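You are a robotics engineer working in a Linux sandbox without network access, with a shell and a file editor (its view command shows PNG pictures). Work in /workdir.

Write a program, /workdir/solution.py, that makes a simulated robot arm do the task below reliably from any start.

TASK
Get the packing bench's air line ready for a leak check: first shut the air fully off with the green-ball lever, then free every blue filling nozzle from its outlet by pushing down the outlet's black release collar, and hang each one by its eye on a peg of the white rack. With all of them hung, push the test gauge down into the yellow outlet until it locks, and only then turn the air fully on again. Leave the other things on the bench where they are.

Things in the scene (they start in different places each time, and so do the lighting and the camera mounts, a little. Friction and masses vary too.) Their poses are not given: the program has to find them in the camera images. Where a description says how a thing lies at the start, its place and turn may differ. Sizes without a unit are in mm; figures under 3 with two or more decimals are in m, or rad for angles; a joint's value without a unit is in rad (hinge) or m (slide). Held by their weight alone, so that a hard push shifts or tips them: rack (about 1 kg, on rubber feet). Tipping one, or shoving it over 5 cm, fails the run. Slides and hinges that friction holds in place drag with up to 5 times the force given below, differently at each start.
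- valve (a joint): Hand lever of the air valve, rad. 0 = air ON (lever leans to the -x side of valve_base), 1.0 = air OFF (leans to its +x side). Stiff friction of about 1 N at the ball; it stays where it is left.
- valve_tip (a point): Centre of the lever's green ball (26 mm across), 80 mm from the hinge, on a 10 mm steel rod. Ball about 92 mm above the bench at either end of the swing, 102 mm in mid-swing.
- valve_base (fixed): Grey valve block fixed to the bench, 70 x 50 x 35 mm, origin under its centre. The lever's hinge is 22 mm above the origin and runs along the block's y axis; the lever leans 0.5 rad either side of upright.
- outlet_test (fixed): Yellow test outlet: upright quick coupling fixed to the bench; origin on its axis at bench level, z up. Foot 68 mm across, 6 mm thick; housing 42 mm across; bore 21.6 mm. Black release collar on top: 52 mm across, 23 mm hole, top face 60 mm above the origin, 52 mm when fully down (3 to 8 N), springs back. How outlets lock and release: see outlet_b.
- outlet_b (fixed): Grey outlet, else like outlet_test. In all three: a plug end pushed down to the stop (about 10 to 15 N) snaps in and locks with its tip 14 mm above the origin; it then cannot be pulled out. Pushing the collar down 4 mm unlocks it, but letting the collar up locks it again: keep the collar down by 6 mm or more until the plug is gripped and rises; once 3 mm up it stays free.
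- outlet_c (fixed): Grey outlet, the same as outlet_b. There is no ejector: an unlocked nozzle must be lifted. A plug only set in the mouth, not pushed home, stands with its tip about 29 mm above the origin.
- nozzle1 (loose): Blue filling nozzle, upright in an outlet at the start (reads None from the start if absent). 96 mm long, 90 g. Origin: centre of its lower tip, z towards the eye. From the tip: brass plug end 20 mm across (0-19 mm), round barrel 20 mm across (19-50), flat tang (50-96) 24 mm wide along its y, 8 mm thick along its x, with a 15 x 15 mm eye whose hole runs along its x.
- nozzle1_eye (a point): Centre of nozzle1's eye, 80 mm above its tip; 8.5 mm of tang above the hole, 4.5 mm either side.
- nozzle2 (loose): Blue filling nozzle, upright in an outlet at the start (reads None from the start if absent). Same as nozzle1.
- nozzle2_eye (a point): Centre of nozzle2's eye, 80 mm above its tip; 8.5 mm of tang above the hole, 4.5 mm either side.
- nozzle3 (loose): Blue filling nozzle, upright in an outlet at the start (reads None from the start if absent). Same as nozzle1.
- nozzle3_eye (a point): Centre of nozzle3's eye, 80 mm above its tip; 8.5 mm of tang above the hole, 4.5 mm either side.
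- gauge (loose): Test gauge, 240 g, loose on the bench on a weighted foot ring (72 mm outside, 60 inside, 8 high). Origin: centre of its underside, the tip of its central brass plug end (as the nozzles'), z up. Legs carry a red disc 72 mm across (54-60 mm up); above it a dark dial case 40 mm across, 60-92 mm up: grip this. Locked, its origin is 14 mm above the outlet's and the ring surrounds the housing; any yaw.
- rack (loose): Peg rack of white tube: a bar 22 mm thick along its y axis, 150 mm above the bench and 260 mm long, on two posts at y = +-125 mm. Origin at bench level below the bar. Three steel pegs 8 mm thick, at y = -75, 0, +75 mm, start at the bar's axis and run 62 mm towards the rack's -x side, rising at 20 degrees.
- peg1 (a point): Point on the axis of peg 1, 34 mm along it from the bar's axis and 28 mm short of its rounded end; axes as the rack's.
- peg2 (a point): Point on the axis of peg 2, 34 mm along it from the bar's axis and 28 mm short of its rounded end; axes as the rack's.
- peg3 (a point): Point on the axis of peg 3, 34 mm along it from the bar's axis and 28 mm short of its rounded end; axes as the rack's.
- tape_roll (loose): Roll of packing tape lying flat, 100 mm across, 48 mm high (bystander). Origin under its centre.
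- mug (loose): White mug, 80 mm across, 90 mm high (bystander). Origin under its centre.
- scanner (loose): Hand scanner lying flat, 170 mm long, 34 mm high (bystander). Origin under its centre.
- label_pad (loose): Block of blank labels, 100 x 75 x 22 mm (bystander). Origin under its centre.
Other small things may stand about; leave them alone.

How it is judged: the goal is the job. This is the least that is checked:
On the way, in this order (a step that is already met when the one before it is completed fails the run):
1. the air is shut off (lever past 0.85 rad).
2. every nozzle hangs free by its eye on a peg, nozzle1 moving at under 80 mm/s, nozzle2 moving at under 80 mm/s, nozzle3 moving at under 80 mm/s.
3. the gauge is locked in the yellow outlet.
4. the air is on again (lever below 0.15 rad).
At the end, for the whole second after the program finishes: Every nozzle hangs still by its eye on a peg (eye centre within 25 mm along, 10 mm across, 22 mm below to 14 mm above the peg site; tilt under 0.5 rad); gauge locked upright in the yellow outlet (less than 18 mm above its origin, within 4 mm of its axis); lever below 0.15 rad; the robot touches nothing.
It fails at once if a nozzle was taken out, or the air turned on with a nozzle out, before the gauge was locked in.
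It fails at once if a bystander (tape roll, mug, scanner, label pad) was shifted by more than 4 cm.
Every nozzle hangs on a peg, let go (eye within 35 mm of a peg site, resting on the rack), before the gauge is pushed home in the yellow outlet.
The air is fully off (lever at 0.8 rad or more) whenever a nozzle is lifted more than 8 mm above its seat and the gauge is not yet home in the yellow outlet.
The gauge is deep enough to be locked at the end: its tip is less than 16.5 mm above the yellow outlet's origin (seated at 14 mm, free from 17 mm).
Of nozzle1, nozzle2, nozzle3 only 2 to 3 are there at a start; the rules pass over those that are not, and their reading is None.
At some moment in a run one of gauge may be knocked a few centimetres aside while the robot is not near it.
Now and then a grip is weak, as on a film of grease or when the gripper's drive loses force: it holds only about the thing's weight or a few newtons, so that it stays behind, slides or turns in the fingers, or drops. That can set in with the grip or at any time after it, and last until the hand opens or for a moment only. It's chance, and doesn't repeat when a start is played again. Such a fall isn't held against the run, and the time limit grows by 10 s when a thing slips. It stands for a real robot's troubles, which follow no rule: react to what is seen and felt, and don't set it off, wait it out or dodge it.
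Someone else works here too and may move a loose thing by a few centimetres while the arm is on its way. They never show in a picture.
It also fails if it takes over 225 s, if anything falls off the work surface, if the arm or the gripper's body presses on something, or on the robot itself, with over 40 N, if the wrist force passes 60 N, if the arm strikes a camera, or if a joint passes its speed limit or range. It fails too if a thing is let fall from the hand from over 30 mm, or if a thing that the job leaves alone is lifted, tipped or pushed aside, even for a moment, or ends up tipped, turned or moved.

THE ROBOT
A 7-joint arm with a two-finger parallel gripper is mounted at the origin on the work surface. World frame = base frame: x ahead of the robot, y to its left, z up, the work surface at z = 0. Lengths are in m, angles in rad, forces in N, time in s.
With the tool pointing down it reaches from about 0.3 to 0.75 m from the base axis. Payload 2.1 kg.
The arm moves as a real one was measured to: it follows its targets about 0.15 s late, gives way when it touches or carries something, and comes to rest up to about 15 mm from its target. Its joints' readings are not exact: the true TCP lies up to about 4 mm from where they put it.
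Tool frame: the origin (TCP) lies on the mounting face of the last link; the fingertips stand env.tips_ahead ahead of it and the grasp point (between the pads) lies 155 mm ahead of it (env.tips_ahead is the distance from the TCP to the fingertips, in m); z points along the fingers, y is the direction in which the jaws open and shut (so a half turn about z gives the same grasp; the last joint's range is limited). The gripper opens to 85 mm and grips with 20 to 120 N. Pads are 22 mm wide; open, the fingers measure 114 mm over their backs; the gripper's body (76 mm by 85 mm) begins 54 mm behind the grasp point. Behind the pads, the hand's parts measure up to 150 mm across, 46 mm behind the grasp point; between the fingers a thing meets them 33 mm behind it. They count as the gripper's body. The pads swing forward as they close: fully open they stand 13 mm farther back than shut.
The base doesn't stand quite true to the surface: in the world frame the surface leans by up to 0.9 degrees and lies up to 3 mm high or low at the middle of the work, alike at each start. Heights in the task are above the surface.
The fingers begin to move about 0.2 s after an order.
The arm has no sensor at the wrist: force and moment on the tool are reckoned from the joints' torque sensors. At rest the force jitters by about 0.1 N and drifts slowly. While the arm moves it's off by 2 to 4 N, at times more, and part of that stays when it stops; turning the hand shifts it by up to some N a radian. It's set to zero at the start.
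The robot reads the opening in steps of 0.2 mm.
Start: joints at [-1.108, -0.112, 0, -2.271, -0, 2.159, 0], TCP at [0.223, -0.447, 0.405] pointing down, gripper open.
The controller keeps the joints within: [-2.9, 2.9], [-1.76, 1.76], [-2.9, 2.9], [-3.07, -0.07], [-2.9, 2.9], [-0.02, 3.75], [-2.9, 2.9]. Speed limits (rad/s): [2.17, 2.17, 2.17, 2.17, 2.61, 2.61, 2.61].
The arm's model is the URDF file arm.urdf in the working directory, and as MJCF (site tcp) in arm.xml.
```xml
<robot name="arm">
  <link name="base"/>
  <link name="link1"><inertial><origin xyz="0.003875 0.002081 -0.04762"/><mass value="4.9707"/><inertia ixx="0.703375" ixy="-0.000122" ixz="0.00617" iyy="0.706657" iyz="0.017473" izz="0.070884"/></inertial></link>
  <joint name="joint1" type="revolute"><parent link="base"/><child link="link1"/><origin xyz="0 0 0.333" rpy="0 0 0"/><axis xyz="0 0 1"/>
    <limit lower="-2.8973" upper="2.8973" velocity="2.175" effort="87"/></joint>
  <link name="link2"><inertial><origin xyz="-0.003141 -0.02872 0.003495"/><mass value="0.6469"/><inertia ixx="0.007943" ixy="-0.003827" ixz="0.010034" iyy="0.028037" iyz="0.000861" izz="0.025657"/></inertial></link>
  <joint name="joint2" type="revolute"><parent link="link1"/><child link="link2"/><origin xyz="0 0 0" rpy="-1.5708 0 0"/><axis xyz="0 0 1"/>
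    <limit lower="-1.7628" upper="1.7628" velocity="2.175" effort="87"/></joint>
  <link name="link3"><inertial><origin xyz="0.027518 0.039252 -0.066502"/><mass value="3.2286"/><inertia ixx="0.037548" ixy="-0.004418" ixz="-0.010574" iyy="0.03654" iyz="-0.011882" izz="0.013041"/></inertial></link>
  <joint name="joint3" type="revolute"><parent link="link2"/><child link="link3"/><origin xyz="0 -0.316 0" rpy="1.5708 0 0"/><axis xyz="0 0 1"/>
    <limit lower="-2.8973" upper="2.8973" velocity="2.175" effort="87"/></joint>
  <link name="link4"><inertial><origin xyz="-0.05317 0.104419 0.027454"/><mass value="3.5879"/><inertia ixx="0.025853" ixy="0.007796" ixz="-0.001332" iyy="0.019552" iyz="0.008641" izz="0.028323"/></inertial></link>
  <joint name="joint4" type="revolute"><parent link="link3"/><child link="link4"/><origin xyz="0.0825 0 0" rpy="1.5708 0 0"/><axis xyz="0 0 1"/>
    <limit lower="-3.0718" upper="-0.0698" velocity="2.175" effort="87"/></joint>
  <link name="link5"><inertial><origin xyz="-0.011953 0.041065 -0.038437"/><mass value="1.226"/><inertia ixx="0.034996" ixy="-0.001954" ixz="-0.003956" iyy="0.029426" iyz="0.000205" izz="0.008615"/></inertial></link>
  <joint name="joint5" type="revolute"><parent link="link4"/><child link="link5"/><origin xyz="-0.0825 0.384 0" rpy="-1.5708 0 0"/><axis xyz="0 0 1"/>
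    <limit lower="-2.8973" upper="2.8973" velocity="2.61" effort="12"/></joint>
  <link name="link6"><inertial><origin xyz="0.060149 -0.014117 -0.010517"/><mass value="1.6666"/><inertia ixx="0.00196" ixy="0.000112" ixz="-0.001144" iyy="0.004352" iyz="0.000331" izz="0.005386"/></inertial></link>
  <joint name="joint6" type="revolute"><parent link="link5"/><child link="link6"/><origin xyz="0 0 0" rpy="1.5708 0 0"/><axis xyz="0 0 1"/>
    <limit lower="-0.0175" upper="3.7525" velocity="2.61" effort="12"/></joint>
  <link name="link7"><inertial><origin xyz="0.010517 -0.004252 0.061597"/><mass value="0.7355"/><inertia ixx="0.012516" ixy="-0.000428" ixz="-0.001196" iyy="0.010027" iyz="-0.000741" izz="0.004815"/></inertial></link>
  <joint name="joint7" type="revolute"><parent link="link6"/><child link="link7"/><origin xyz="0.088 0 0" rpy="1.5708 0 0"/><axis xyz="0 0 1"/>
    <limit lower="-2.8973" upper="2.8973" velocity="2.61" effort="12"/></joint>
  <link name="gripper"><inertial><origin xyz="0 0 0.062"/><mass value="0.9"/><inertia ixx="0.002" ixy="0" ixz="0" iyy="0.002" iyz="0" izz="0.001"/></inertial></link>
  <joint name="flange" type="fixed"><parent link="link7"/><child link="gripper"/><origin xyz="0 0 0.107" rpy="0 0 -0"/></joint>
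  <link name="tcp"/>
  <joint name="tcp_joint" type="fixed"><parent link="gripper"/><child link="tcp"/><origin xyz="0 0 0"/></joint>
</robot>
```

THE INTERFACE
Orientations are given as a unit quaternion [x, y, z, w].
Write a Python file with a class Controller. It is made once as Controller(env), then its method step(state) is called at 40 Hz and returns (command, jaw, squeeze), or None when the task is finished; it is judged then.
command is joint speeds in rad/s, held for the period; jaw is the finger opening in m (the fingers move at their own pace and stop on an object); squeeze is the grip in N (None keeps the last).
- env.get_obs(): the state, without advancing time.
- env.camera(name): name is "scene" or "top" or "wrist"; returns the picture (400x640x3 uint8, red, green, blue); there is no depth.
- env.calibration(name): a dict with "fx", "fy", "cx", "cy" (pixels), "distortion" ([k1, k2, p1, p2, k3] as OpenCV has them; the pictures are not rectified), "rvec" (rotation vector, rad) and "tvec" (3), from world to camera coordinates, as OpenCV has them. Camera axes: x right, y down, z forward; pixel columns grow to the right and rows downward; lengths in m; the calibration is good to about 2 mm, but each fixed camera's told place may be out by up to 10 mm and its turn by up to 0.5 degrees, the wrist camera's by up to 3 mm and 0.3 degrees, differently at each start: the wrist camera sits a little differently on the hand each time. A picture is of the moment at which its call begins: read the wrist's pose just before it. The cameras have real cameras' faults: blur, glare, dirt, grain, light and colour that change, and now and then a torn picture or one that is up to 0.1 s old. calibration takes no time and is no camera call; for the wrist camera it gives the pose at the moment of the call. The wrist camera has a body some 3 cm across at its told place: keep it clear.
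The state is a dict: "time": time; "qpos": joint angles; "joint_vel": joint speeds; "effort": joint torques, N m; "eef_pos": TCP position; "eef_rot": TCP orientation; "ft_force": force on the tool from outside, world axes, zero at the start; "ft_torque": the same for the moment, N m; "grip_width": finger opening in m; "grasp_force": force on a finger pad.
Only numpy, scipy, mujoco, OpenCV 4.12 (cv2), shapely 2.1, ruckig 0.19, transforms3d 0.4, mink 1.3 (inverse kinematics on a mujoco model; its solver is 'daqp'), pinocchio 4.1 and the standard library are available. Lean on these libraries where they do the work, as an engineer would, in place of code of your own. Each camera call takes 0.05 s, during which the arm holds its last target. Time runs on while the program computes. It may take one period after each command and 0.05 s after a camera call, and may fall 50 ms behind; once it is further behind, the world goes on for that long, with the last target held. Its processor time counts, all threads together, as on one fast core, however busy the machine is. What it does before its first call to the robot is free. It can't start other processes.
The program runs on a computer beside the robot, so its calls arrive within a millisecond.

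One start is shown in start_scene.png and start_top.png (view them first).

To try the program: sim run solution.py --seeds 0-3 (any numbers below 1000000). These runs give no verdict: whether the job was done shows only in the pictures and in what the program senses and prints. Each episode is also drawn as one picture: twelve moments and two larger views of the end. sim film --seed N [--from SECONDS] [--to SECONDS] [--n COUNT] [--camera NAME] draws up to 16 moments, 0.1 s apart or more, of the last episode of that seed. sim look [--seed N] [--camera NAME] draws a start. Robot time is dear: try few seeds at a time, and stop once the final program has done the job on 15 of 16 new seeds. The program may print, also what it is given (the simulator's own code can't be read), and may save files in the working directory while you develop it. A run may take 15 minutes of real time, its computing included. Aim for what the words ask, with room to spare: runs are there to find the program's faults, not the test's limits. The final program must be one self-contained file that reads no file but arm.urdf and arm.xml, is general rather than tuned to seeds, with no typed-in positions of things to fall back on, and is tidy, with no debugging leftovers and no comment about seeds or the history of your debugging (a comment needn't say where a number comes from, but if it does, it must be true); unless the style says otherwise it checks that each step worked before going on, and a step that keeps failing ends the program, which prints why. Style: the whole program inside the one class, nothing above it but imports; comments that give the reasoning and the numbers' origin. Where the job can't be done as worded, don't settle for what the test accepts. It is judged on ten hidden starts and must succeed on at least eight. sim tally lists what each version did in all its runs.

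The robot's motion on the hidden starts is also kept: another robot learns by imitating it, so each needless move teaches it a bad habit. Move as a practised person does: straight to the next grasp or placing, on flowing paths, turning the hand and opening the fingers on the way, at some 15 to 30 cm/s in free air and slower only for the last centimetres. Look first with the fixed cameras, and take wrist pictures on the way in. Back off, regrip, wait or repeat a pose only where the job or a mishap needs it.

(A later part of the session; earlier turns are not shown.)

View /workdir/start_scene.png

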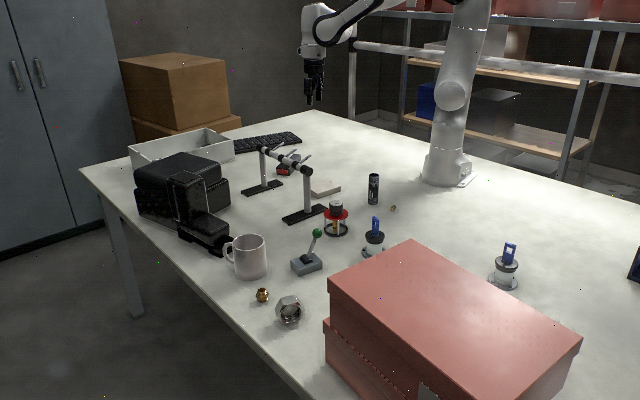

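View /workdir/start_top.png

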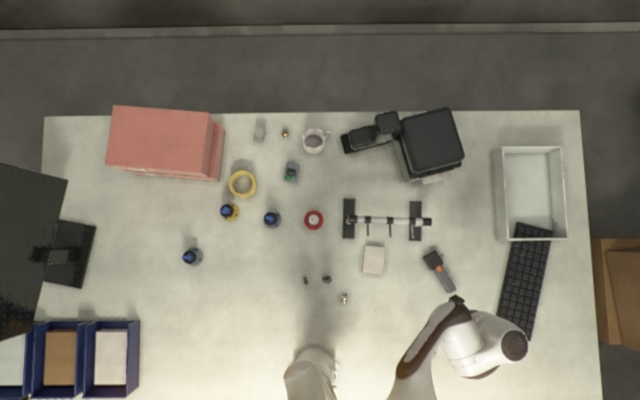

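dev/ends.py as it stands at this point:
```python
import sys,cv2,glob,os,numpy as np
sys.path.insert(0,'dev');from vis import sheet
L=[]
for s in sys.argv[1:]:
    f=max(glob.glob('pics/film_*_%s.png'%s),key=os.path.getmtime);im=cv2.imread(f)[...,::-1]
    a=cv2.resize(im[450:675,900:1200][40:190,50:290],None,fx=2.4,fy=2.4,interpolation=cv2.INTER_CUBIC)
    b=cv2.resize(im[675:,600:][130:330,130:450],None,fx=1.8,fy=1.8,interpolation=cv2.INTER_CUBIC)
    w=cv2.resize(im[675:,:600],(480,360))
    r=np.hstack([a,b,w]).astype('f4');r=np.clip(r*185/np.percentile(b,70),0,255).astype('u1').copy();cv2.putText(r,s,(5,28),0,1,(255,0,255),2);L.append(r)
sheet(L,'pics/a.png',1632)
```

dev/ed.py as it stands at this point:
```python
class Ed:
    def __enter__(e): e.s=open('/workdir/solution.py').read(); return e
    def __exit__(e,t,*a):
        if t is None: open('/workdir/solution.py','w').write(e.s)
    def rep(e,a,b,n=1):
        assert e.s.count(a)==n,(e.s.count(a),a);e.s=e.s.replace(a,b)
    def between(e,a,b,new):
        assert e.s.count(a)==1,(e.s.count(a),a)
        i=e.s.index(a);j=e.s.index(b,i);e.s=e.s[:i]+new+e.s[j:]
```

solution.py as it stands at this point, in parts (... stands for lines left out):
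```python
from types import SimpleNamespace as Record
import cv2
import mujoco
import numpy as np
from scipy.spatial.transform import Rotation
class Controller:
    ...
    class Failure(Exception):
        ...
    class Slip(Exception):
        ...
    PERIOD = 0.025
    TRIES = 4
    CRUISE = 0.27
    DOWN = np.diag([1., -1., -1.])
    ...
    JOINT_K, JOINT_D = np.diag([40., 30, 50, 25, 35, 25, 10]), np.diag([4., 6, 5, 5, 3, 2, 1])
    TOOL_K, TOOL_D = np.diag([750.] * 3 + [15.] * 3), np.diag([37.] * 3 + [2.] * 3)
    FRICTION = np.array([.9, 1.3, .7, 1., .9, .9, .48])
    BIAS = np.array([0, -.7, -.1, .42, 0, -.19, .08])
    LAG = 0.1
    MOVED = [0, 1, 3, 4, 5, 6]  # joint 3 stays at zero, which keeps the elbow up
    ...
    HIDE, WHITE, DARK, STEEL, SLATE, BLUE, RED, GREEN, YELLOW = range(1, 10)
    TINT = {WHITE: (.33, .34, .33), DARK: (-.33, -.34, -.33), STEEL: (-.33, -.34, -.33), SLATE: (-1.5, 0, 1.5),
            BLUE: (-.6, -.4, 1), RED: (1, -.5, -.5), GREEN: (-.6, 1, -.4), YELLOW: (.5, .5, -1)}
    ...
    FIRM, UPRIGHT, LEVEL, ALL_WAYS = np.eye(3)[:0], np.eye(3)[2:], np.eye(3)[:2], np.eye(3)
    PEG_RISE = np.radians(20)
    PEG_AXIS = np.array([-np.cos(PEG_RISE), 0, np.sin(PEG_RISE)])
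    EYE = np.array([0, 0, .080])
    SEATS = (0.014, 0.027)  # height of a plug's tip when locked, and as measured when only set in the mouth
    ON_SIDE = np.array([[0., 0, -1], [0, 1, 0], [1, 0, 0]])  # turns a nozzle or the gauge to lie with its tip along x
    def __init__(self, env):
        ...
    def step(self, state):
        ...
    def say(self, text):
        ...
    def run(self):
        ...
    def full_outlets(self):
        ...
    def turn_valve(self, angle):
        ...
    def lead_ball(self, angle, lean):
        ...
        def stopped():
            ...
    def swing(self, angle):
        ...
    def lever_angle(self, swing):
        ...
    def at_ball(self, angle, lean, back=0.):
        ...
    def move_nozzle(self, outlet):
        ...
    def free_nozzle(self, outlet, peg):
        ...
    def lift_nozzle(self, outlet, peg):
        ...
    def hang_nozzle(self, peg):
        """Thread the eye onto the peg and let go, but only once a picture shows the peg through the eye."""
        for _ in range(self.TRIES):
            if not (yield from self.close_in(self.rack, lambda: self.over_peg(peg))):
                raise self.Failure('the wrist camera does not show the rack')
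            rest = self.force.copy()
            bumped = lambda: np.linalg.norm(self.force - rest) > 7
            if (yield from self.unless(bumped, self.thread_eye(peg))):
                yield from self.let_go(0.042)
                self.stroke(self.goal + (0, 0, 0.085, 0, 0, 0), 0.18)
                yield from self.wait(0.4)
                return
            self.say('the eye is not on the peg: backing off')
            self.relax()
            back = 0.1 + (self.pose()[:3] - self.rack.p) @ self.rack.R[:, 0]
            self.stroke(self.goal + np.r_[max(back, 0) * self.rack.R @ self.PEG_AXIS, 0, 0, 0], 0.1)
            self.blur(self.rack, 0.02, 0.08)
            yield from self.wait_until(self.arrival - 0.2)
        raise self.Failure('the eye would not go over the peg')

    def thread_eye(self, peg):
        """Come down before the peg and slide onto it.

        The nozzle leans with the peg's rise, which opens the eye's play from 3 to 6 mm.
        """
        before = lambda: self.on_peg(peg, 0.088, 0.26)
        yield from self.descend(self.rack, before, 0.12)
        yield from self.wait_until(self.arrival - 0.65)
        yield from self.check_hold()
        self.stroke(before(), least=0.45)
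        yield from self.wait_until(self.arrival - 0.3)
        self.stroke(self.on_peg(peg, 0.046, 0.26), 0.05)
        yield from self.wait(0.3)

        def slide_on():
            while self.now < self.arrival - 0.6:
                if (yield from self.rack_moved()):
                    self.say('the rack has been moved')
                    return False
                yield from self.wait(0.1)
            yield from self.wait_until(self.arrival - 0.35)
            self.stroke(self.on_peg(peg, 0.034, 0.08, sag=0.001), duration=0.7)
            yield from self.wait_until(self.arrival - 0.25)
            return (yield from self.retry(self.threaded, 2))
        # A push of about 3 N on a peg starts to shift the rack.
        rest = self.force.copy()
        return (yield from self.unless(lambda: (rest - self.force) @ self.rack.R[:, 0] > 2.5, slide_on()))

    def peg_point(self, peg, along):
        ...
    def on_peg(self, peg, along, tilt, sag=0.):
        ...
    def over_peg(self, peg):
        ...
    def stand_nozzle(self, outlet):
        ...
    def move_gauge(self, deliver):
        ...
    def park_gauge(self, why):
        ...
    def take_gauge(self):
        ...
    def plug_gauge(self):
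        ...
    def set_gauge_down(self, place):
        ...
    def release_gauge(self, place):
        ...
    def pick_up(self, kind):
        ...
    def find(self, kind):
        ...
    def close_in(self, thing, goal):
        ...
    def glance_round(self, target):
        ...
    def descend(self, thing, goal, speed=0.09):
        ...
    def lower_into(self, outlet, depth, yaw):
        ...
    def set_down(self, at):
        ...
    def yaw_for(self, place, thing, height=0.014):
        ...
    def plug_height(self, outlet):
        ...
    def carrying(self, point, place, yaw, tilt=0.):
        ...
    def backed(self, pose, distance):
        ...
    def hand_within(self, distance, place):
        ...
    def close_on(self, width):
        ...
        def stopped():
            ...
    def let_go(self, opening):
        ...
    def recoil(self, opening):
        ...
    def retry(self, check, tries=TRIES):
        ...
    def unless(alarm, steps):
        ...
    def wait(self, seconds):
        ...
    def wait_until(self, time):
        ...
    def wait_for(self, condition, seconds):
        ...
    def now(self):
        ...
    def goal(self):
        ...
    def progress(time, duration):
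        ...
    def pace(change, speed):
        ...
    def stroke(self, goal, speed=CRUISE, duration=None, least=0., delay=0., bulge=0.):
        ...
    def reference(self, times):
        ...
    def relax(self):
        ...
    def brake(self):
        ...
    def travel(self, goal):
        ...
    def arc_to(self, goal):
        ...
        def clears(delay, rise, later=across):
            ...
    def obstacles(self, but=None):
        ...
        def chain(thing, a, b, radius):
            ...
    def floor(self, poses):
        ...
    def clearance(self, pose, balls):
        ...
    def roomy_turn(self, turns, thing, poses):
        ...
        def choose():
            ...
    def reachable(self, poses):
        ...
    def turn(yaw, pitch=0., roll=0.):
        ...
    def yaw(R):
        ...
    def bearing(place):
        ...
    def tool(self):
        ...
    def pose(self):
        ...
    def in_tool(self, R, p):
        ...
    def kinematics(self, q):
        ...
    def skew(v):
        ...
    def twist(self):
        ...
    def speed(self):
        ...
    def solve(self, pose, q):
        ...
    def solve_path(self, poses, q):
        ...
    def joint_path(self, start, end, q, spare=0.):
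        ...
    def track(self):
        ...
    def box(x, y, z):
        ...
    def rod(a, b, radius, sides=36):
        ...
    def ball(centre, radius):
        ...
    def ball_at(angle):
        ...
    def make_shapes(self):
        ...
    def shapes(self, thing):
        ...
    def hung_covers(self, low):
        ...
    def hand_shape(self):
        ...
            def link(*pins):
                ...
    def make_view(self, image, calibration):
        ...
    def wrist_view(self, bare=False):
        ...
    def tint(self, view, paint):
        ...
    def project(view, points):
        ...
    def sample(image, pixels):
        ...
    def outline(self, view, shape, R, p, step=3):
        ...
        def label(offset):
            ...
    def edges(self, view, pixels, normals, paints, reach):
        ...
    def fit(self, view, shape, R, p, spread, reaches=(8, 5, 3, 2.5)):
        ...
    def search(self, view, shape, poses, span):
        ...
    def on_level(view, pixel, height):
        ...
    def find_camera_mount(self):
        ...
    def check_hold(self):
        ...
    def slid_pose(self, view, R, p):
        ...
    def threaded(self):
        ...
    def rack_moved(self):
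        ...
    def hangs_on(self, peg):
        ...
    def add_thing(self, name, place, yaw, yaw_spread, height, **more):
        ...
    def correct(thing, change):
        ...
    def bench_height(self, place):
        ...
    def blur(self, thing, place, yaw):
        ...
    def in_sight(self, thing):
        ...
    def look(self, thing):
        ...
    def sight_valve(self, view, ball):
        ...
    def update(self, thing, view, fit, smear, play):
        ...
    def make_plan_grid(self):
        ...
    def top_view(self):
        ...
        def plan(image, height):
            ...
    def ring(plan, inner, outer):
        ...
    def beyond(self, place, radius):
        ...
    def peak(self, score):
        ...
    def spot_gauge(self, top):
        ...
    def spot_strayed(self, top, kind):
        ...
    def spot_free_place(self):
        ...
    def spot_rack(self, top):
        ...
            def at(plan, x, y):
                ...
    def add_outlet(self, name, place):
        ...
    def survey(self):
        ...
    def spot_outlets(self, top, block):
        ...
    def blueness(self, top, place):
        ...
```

Call bash:
```json
{"restart": true}
```

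```bash
cd /workdir && cmp solution.py dev/sol_v11.py && echo same; grep -n -i 'print(\|seed\|debug\|pickle\|open(' solution.py; timeout 270 sim run solution.py --seeds 114-117 | tee -a data/final2.txt; timeout 20 python3 dev/ends.py 114 115 116 117
```

```text
same
87:            print(f'Stopped at {self.now:.1f} s: {why}')
92:        print(f'{self.now:5.1f} s  {text}')
Traceback (most recent call last):
  File "/workdir/dev/ends.py", line 5, in <module>
    f=max(glob.glob('pics/film_*_%s.png'%s),key=os.path.getmtime);im=cv2.imread(f)[...,::-1]
ValueError: max() iterable argument is empty
```

```bash
cd /workdir; ls -l --time-style=full-iso dev/sol_v11.py data/final2.txt | cut -c24-; ls -lt --time-style=full-iso pics | head -9 | cut -c24-; pgrep -af 'sim ' | head; timeout 20 sim tally | tail -6
```

```text
t  2080 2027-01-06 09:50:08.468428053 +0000 data/final2.txt
t 87560 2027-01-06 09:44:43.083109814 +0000 dev/sol_v11.py

t  672621 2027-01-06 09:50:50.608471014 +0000 b.png
t  232731 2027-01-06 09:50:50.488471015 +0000 look_87.png
t  299431 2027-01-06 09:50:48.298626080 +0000 look_86.png
t  229165 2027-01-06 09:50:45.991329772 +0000 look_85.png
t  223697 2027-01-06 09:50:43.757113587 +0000 look_84.png
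t 3291865 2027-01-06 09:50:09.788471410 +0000 a.png
t 1786291 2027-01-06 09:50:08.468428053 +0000 film_74_113.png
t 1749303 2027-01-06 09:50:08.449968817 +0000 film_74_112.png
version 15, solution.py: 4 runs, on seeds 100-103; peak wrist force 21 N, highest fall 0 mm, largest shift of a thing to be left alone 0 mm
version 16, dev/cur.py: 2 runs, on seeds 317,333; peak wrist force 21 N, highest fall 0 mm, largest shift of a thing to be left alone 0 mm
version 17, dev/cur.py: 1 runs, on seeds 5; peak wrist force 17 N, highest fall 130 mm, largest shift of a thing to be left alone 0 mm
version 18, dev/cur.py: 1 runs, on seeds 5; peak wrist force 30 N, highest fall 123 mm, largest shift of a thing to be left alone 0 mm
version 19, dev/cur.py: 1 runs, on seeds 5; peak wrist force 24 N, highest fall 84 mm, largest shift of a thing to be left alone 0 mm
version 20, solution.py as it stands: 8 runs, on seeds 110-117; peak wrist force 22 N, highest fall 0 mm, largest shift of a thing to be left alone 1 mm
```

```bash
cd /workdir && for s in 114 115 116 117; do timeout 20 sim film --seed $s --n 4 --camera top; done; ls -t pics | head -8
(timeout 400 sim run solution.py --seeds 118-121 > data/final3.txt 2>&1 &) 
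```

```text
picture: /workdir/pics/part_0_114.png
picture: /workdir/pics/part_1_115.png
picture: /workdir/pics/part_2_116.png
picture: /workdir/pics/part_3_117.png
part_3_117.png
part_2_116.png
part_1_115.png
part_0_114.png
b.png
look_87.png
look_86.png
look_85.png
```

```bash
cd /workdir && python3 -c "
import cv2,numpy as np
L=[cv2.imread('pics/part_%d_%d.png'%(i,114+i)) for i in range(4)];print([l.shape for l in L])
a=np.vstack(L);k=min(1900/a.shape[1],1600/a.shape[0]);cv2.imwrite('pics/a.png',cv2.resize(a,None,fx=k,fy=k,interpolation=cv2.INTER_CUBIC))"
```

View /workdir/pics/a.png

```text
[(900, 1200, 3), (900, 1200, 3), (900, 1200, 3), (900, 1200, 3)]
```

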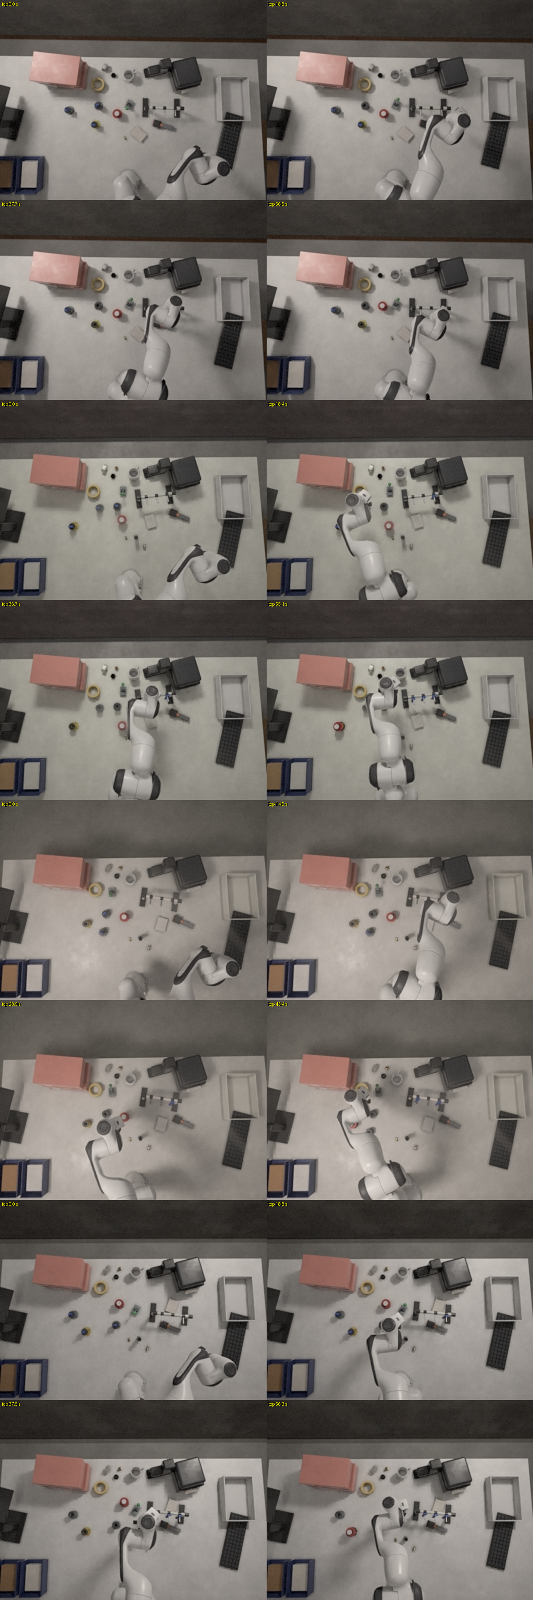

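```bash
cd /workdir && python3 -c "
import cv2,numpy as np
R=[]
for i in range(4):
    l=cv2.imread('pics/part_%d_%d.png'%(i,114+i));R.append([cv2.resize(l[y+130:y+340,x+130:x+450],None,fx=1.48,fy=1.48,interpolation=cv2.INTER_CUBIC) for y,x in((0,0),(450,600))])
a=np.vstack([np.hstack([r[k] for r in R]) for k in(0,1)]);cv2.imwrite('pics/a.png',np.clip(a*1.35,0,255).astype('u1'))"; timeout 40 sim film --seed 114 --from 38 --n 16 --camera wrist; cp $(ls -t pics/part_*114.png | head -1) pics/b.png
```

View /workdir/pics/a.png

View /workdir/pics/b.png

```text
picture: /workdir/pics/part_4_114.png
```

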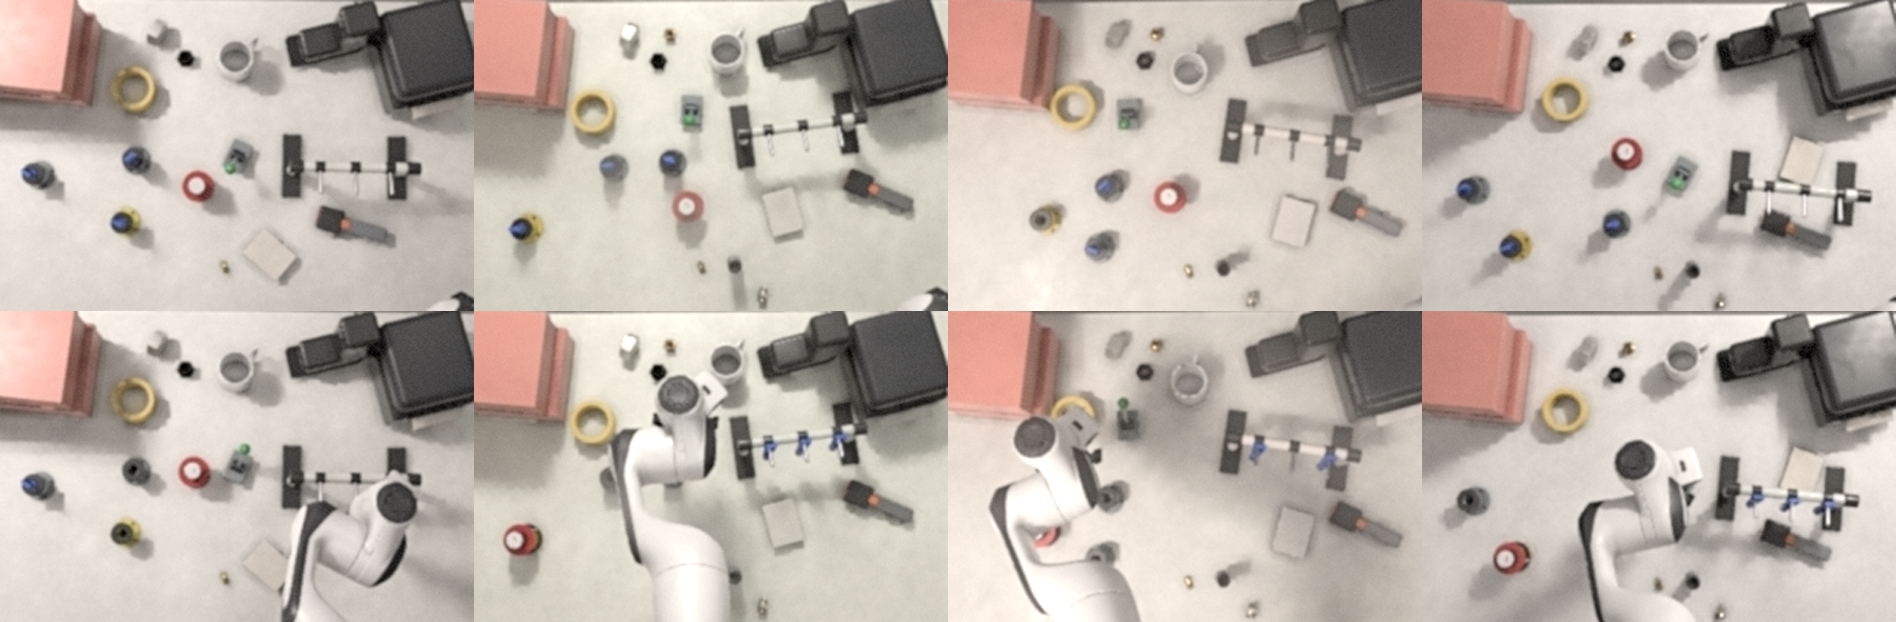

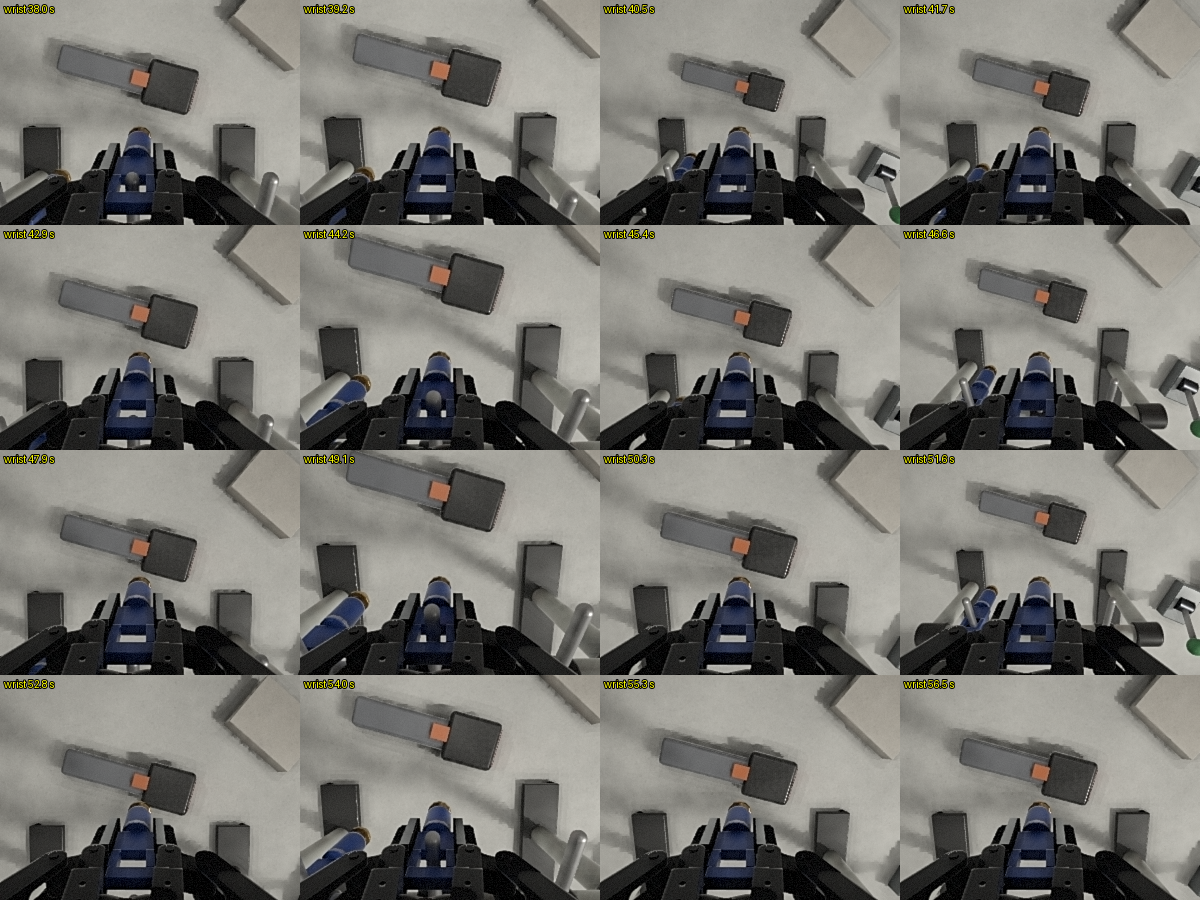

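```bash
cd /workdir && nproc; timeout 30 sim film --seed 116 --from 31 --n 16 --camera wrist; cp $(ls -t pics/part_*116.png | head -1) pics/b.png; pgrep -af 'sim run' | head -3; uptime
```

View /workdir/pics/b.png

```text
4
picture: /workdir/pics/part_5_116.png
18192 timeout 400 sim run solution.py --seeds 118-121
 10:03:51 up  3:49,  0 users,  load average: 3.90, 2.88, 2.07
```

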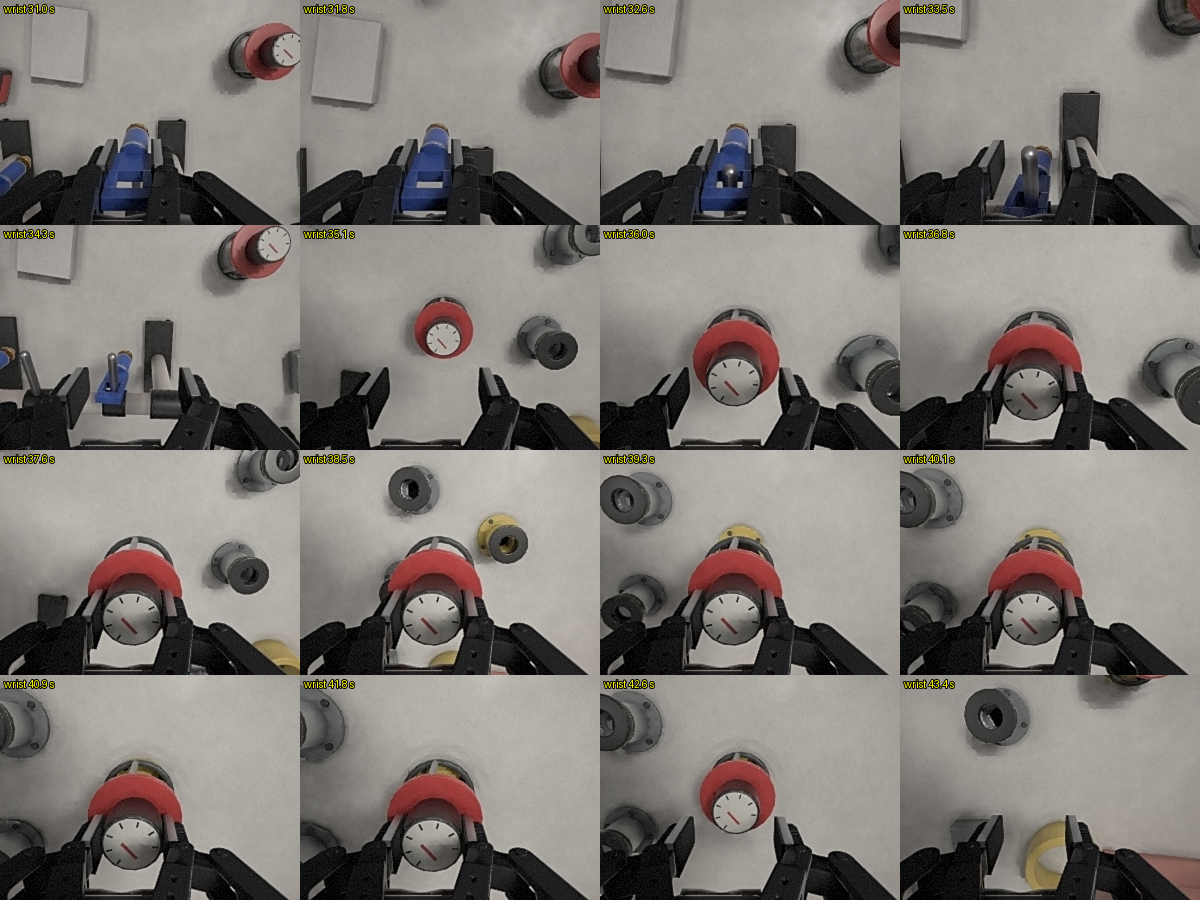

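```bash
cd /workdir && pkill -f 'sim run solution.py --seeds 118-121'; kill 18192 2>/dev/null; python3 - <<'E'
import sys;sys.path.insert(0,'dev')
from ed import Ed
with Ed() as e:
    e.rep('''through the eye."""
        for _ in range(self.TRIES):
''','''through the eye."""
        # About 3 N on a peg start to shift the rack, but the force reading may be 4 N out in
        # motion. So the first try is the most wary, and each further one allows a little more.
        for most_push in (2.5, 4., 5., 6.):
''')
    e.rep("self.thread_eye(peg))","self.thread_eye(peg, most_push))")
    e.rep("def thread_eye(self, peg):","def thread_eye(self, peg, most_push):")
    e.rep('''            return (yield from self.retry(self.threaded, 2))
        # A push of about 3 N on a peg starts to shift the rack.
''','''            if (yield from self.retry(self.threaded, 2)):
                return True
            self.say('the wrist camera does not show the peg through the eye')
            return False
''')
    e.rep("@ self.rack.R[:, 0] > 2.5, slide_on()","@ self.rack.R[:, 0] > most_push, slide_on()")
E
python3 -c "import solution" && sleep 3; uptime; timeout 400 sim run solution.py --seeds 114,116,118 > data/final4.txt 2>&1; cat data/final4.txt; timeout 15 python3 dev/ends.py 114 116 118; timeout 10 sim tally | tail -2
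```

View /workdir/pics/a.png

```text
 10:04:14 up  3:49,  0 users,  load average: 3.84, 2.95, 2.12
seed 114: ran (36.14 s, 0.19 s of it while the program computed)
  peaks (forces smoothed over 0.04 s; joint_speed as a share of its limit): {'wrist_N': 14.6, 'joint_speed': 0.56}
  printed:
      0.1 s  3 nozzles seen
      6.1 s  air off, lever at 0.99 rad
     11.1 s  the nozzle slipped
     20.3 s  the wrist camera does not show the peg through the eye
     20.3 s  the eye is not on the peg: backing off
     25.5 s  the wrist camera does not show the peg through the eye
     25.5 s  the eye is not on the peg: backing off
     29.6 s  the rack has been moved
     29.6 s  the eye is not on the peg: backing off
     33.8 s  the wrist camera does not show the peg through the eye
     33.8 s  the eye is not on the peg: backing off
    Stopped at 34.8 s: the eye would not go over the peg
seed 116: ran (44.09 s, 0.12 s of it while the program computed)
  peaks (forces smoothed over 0.04 s; joint_speed as a share of its limit): {'wrist_N': 18.45, 'joint_speed': 0.55}
  printed:
      0.1 s  2 nozzles seen
      6.7 s  air off, lever at 1.00 rad
     17.0 s  nozzle hung
     28.9 s  nozzle hung
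     36.9 s  gauge locked at 15 mm
     42.2 s  air on, lever at 0.00 rad
     42.8 s  done
seed 118: ran (55.58 s, 0.2 s of it while the program computed)
  peaks (forces smoothed over 0.04 s; joint_speed as a share of its limit): {'wrist_N': 19.86, 'joint_speed': 0.57}; upsets: ['rack was moved 15 mm at 13.0 s', 'gauge knocked at 49.9 s']
  printed:
      0.1 s  3 nozzles seen
      6.5 s  air off, lever at 0.99 rad
     14.0 s  the rack has been moved
     14.0 s  the eye is not on the peg: backing off
     18.9 s  nozzle hung
     29.3 s  nozzle hung
     40.5 s  nozzle hung
     48.4 s  gauge locked at 16 mm
     53.7 s  air on, lever at 0.00 rad
     54.3 s  done
seed 114 drawn, picture: /workdir/pics/film_85_114.png
seed 116 drawn, picture: /workdir/pics/film_85_116.png
seed 118 drawn, picture: /workdir/pics/film_85_118.png
3 run
version 20, solution.py: 12 runs, on seeds 110-121; peak wrist force 22 N, highest fall 0 mm, largest shift of a thing to be left alone 1 mm
version 21, solution.py as it stands: 3 runs, on seeds 114,116,118; peak wrist force 20 N, highest fall 0 mm, largest shift of a thing to be left alone 0 mm
```

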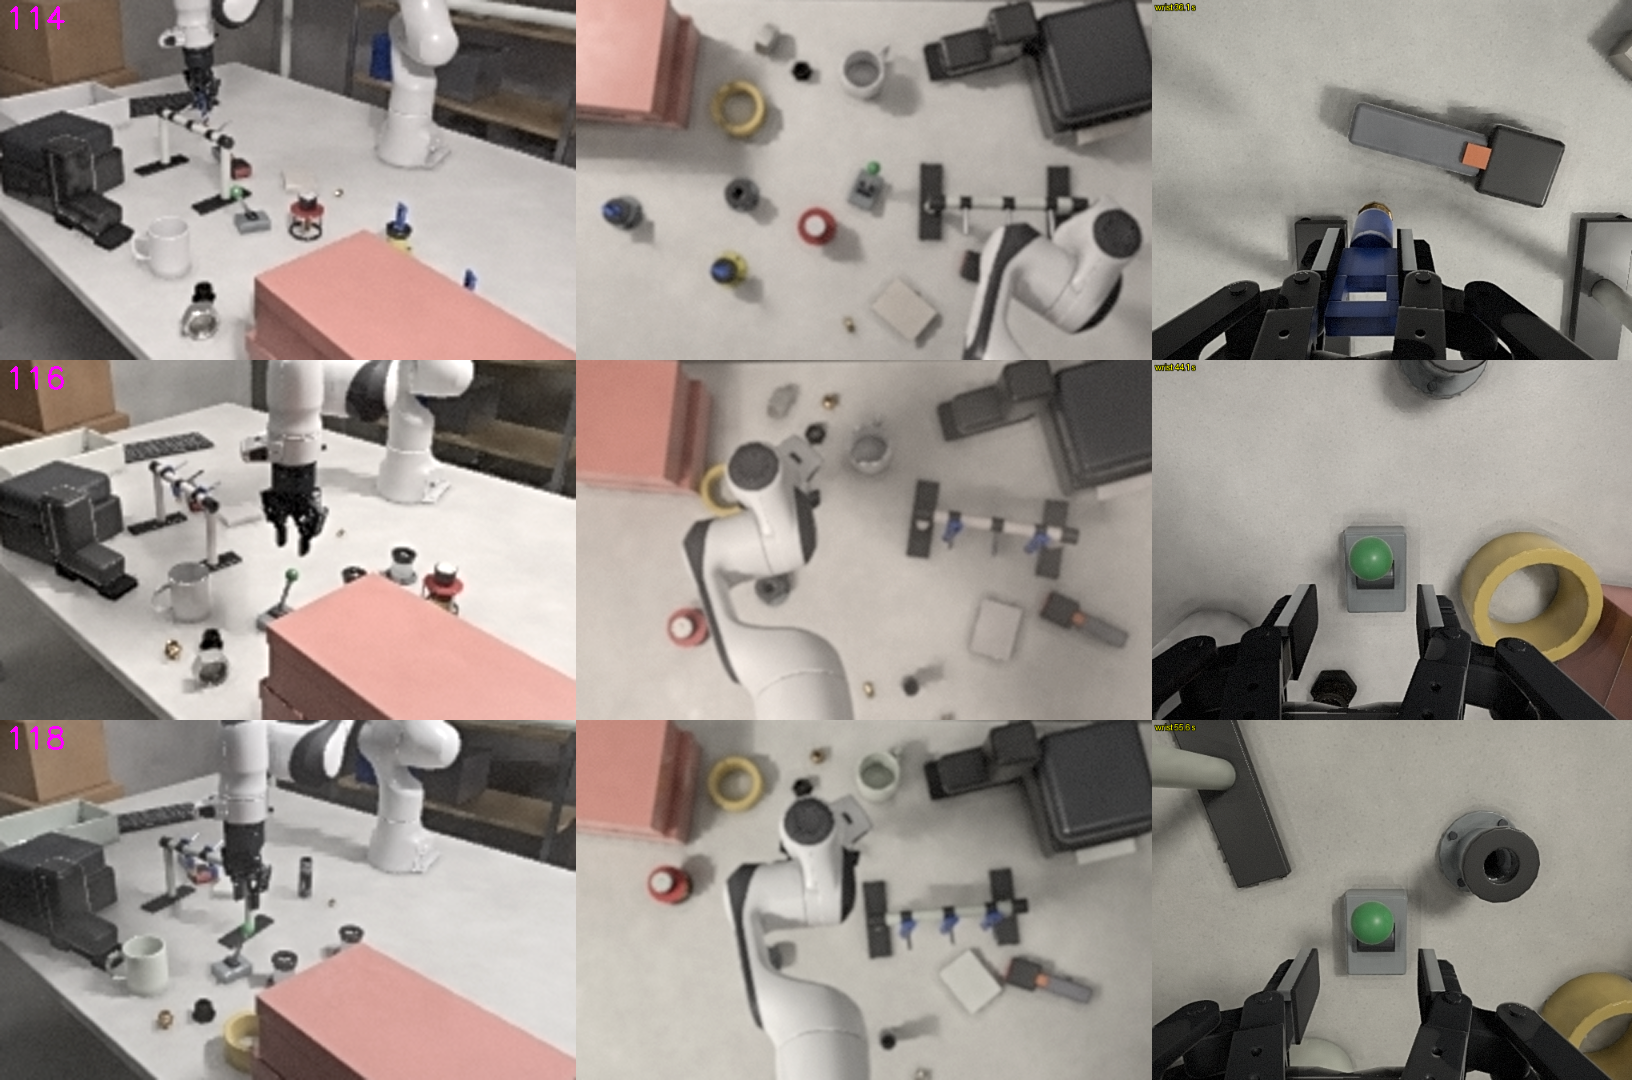

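```bash
cd /workdir && cp dev/sol_v11.py solution.py && python3 -c "import solution" && timeout 10 sim tally | tail -2; timeout 15 sim film --seed 115 --from 50 --n 4 --camera wrist; timeout 15 sim film --seed 117 --from 51 --n 4 --camera wrist; python3 -c "
import cv2,glob,os,numpy as np
cv2.imwrite('pics/a.png',np.hstack([cv2.resize(cv2.imread(max(glob.glob('pics/part_*_%d.png'%s),key=os.path.getmtime)),(800,600)) for s in (115,117)]))"
```

View /workdir/pics/a.png

```text
version 20, solution.py as it stands: 12 runs, on seeds 110-121; peak wrist force 22 N, highest fall 0 mm, largest shift of a thing to be left alone 1 mm
version 21, solution.py: 3 runs, on seeds 114,116,118; peak wrist force 20 N, highest fall 0 mm, largest shift of a thing to be left alone 0 mm
picture: /workdir/pics/part_6_115.png
picture: /workdir/pics/part_7_117.png
```

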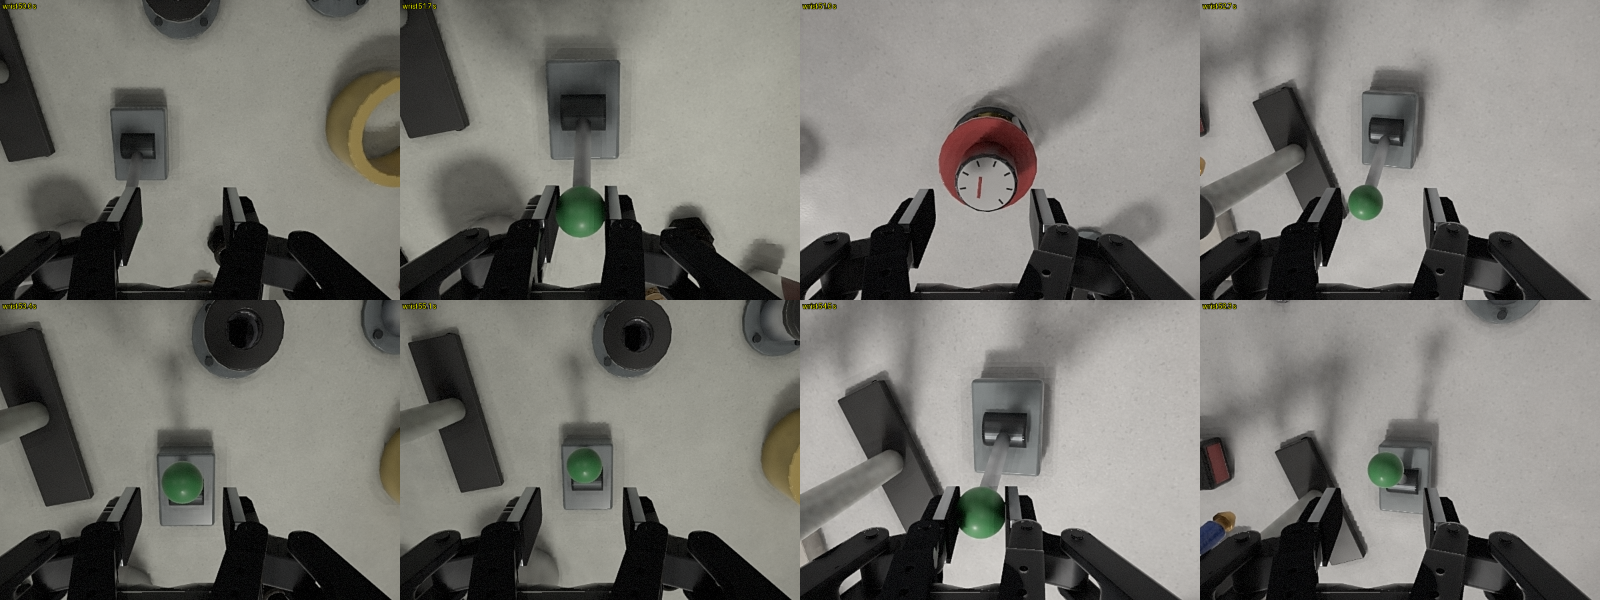

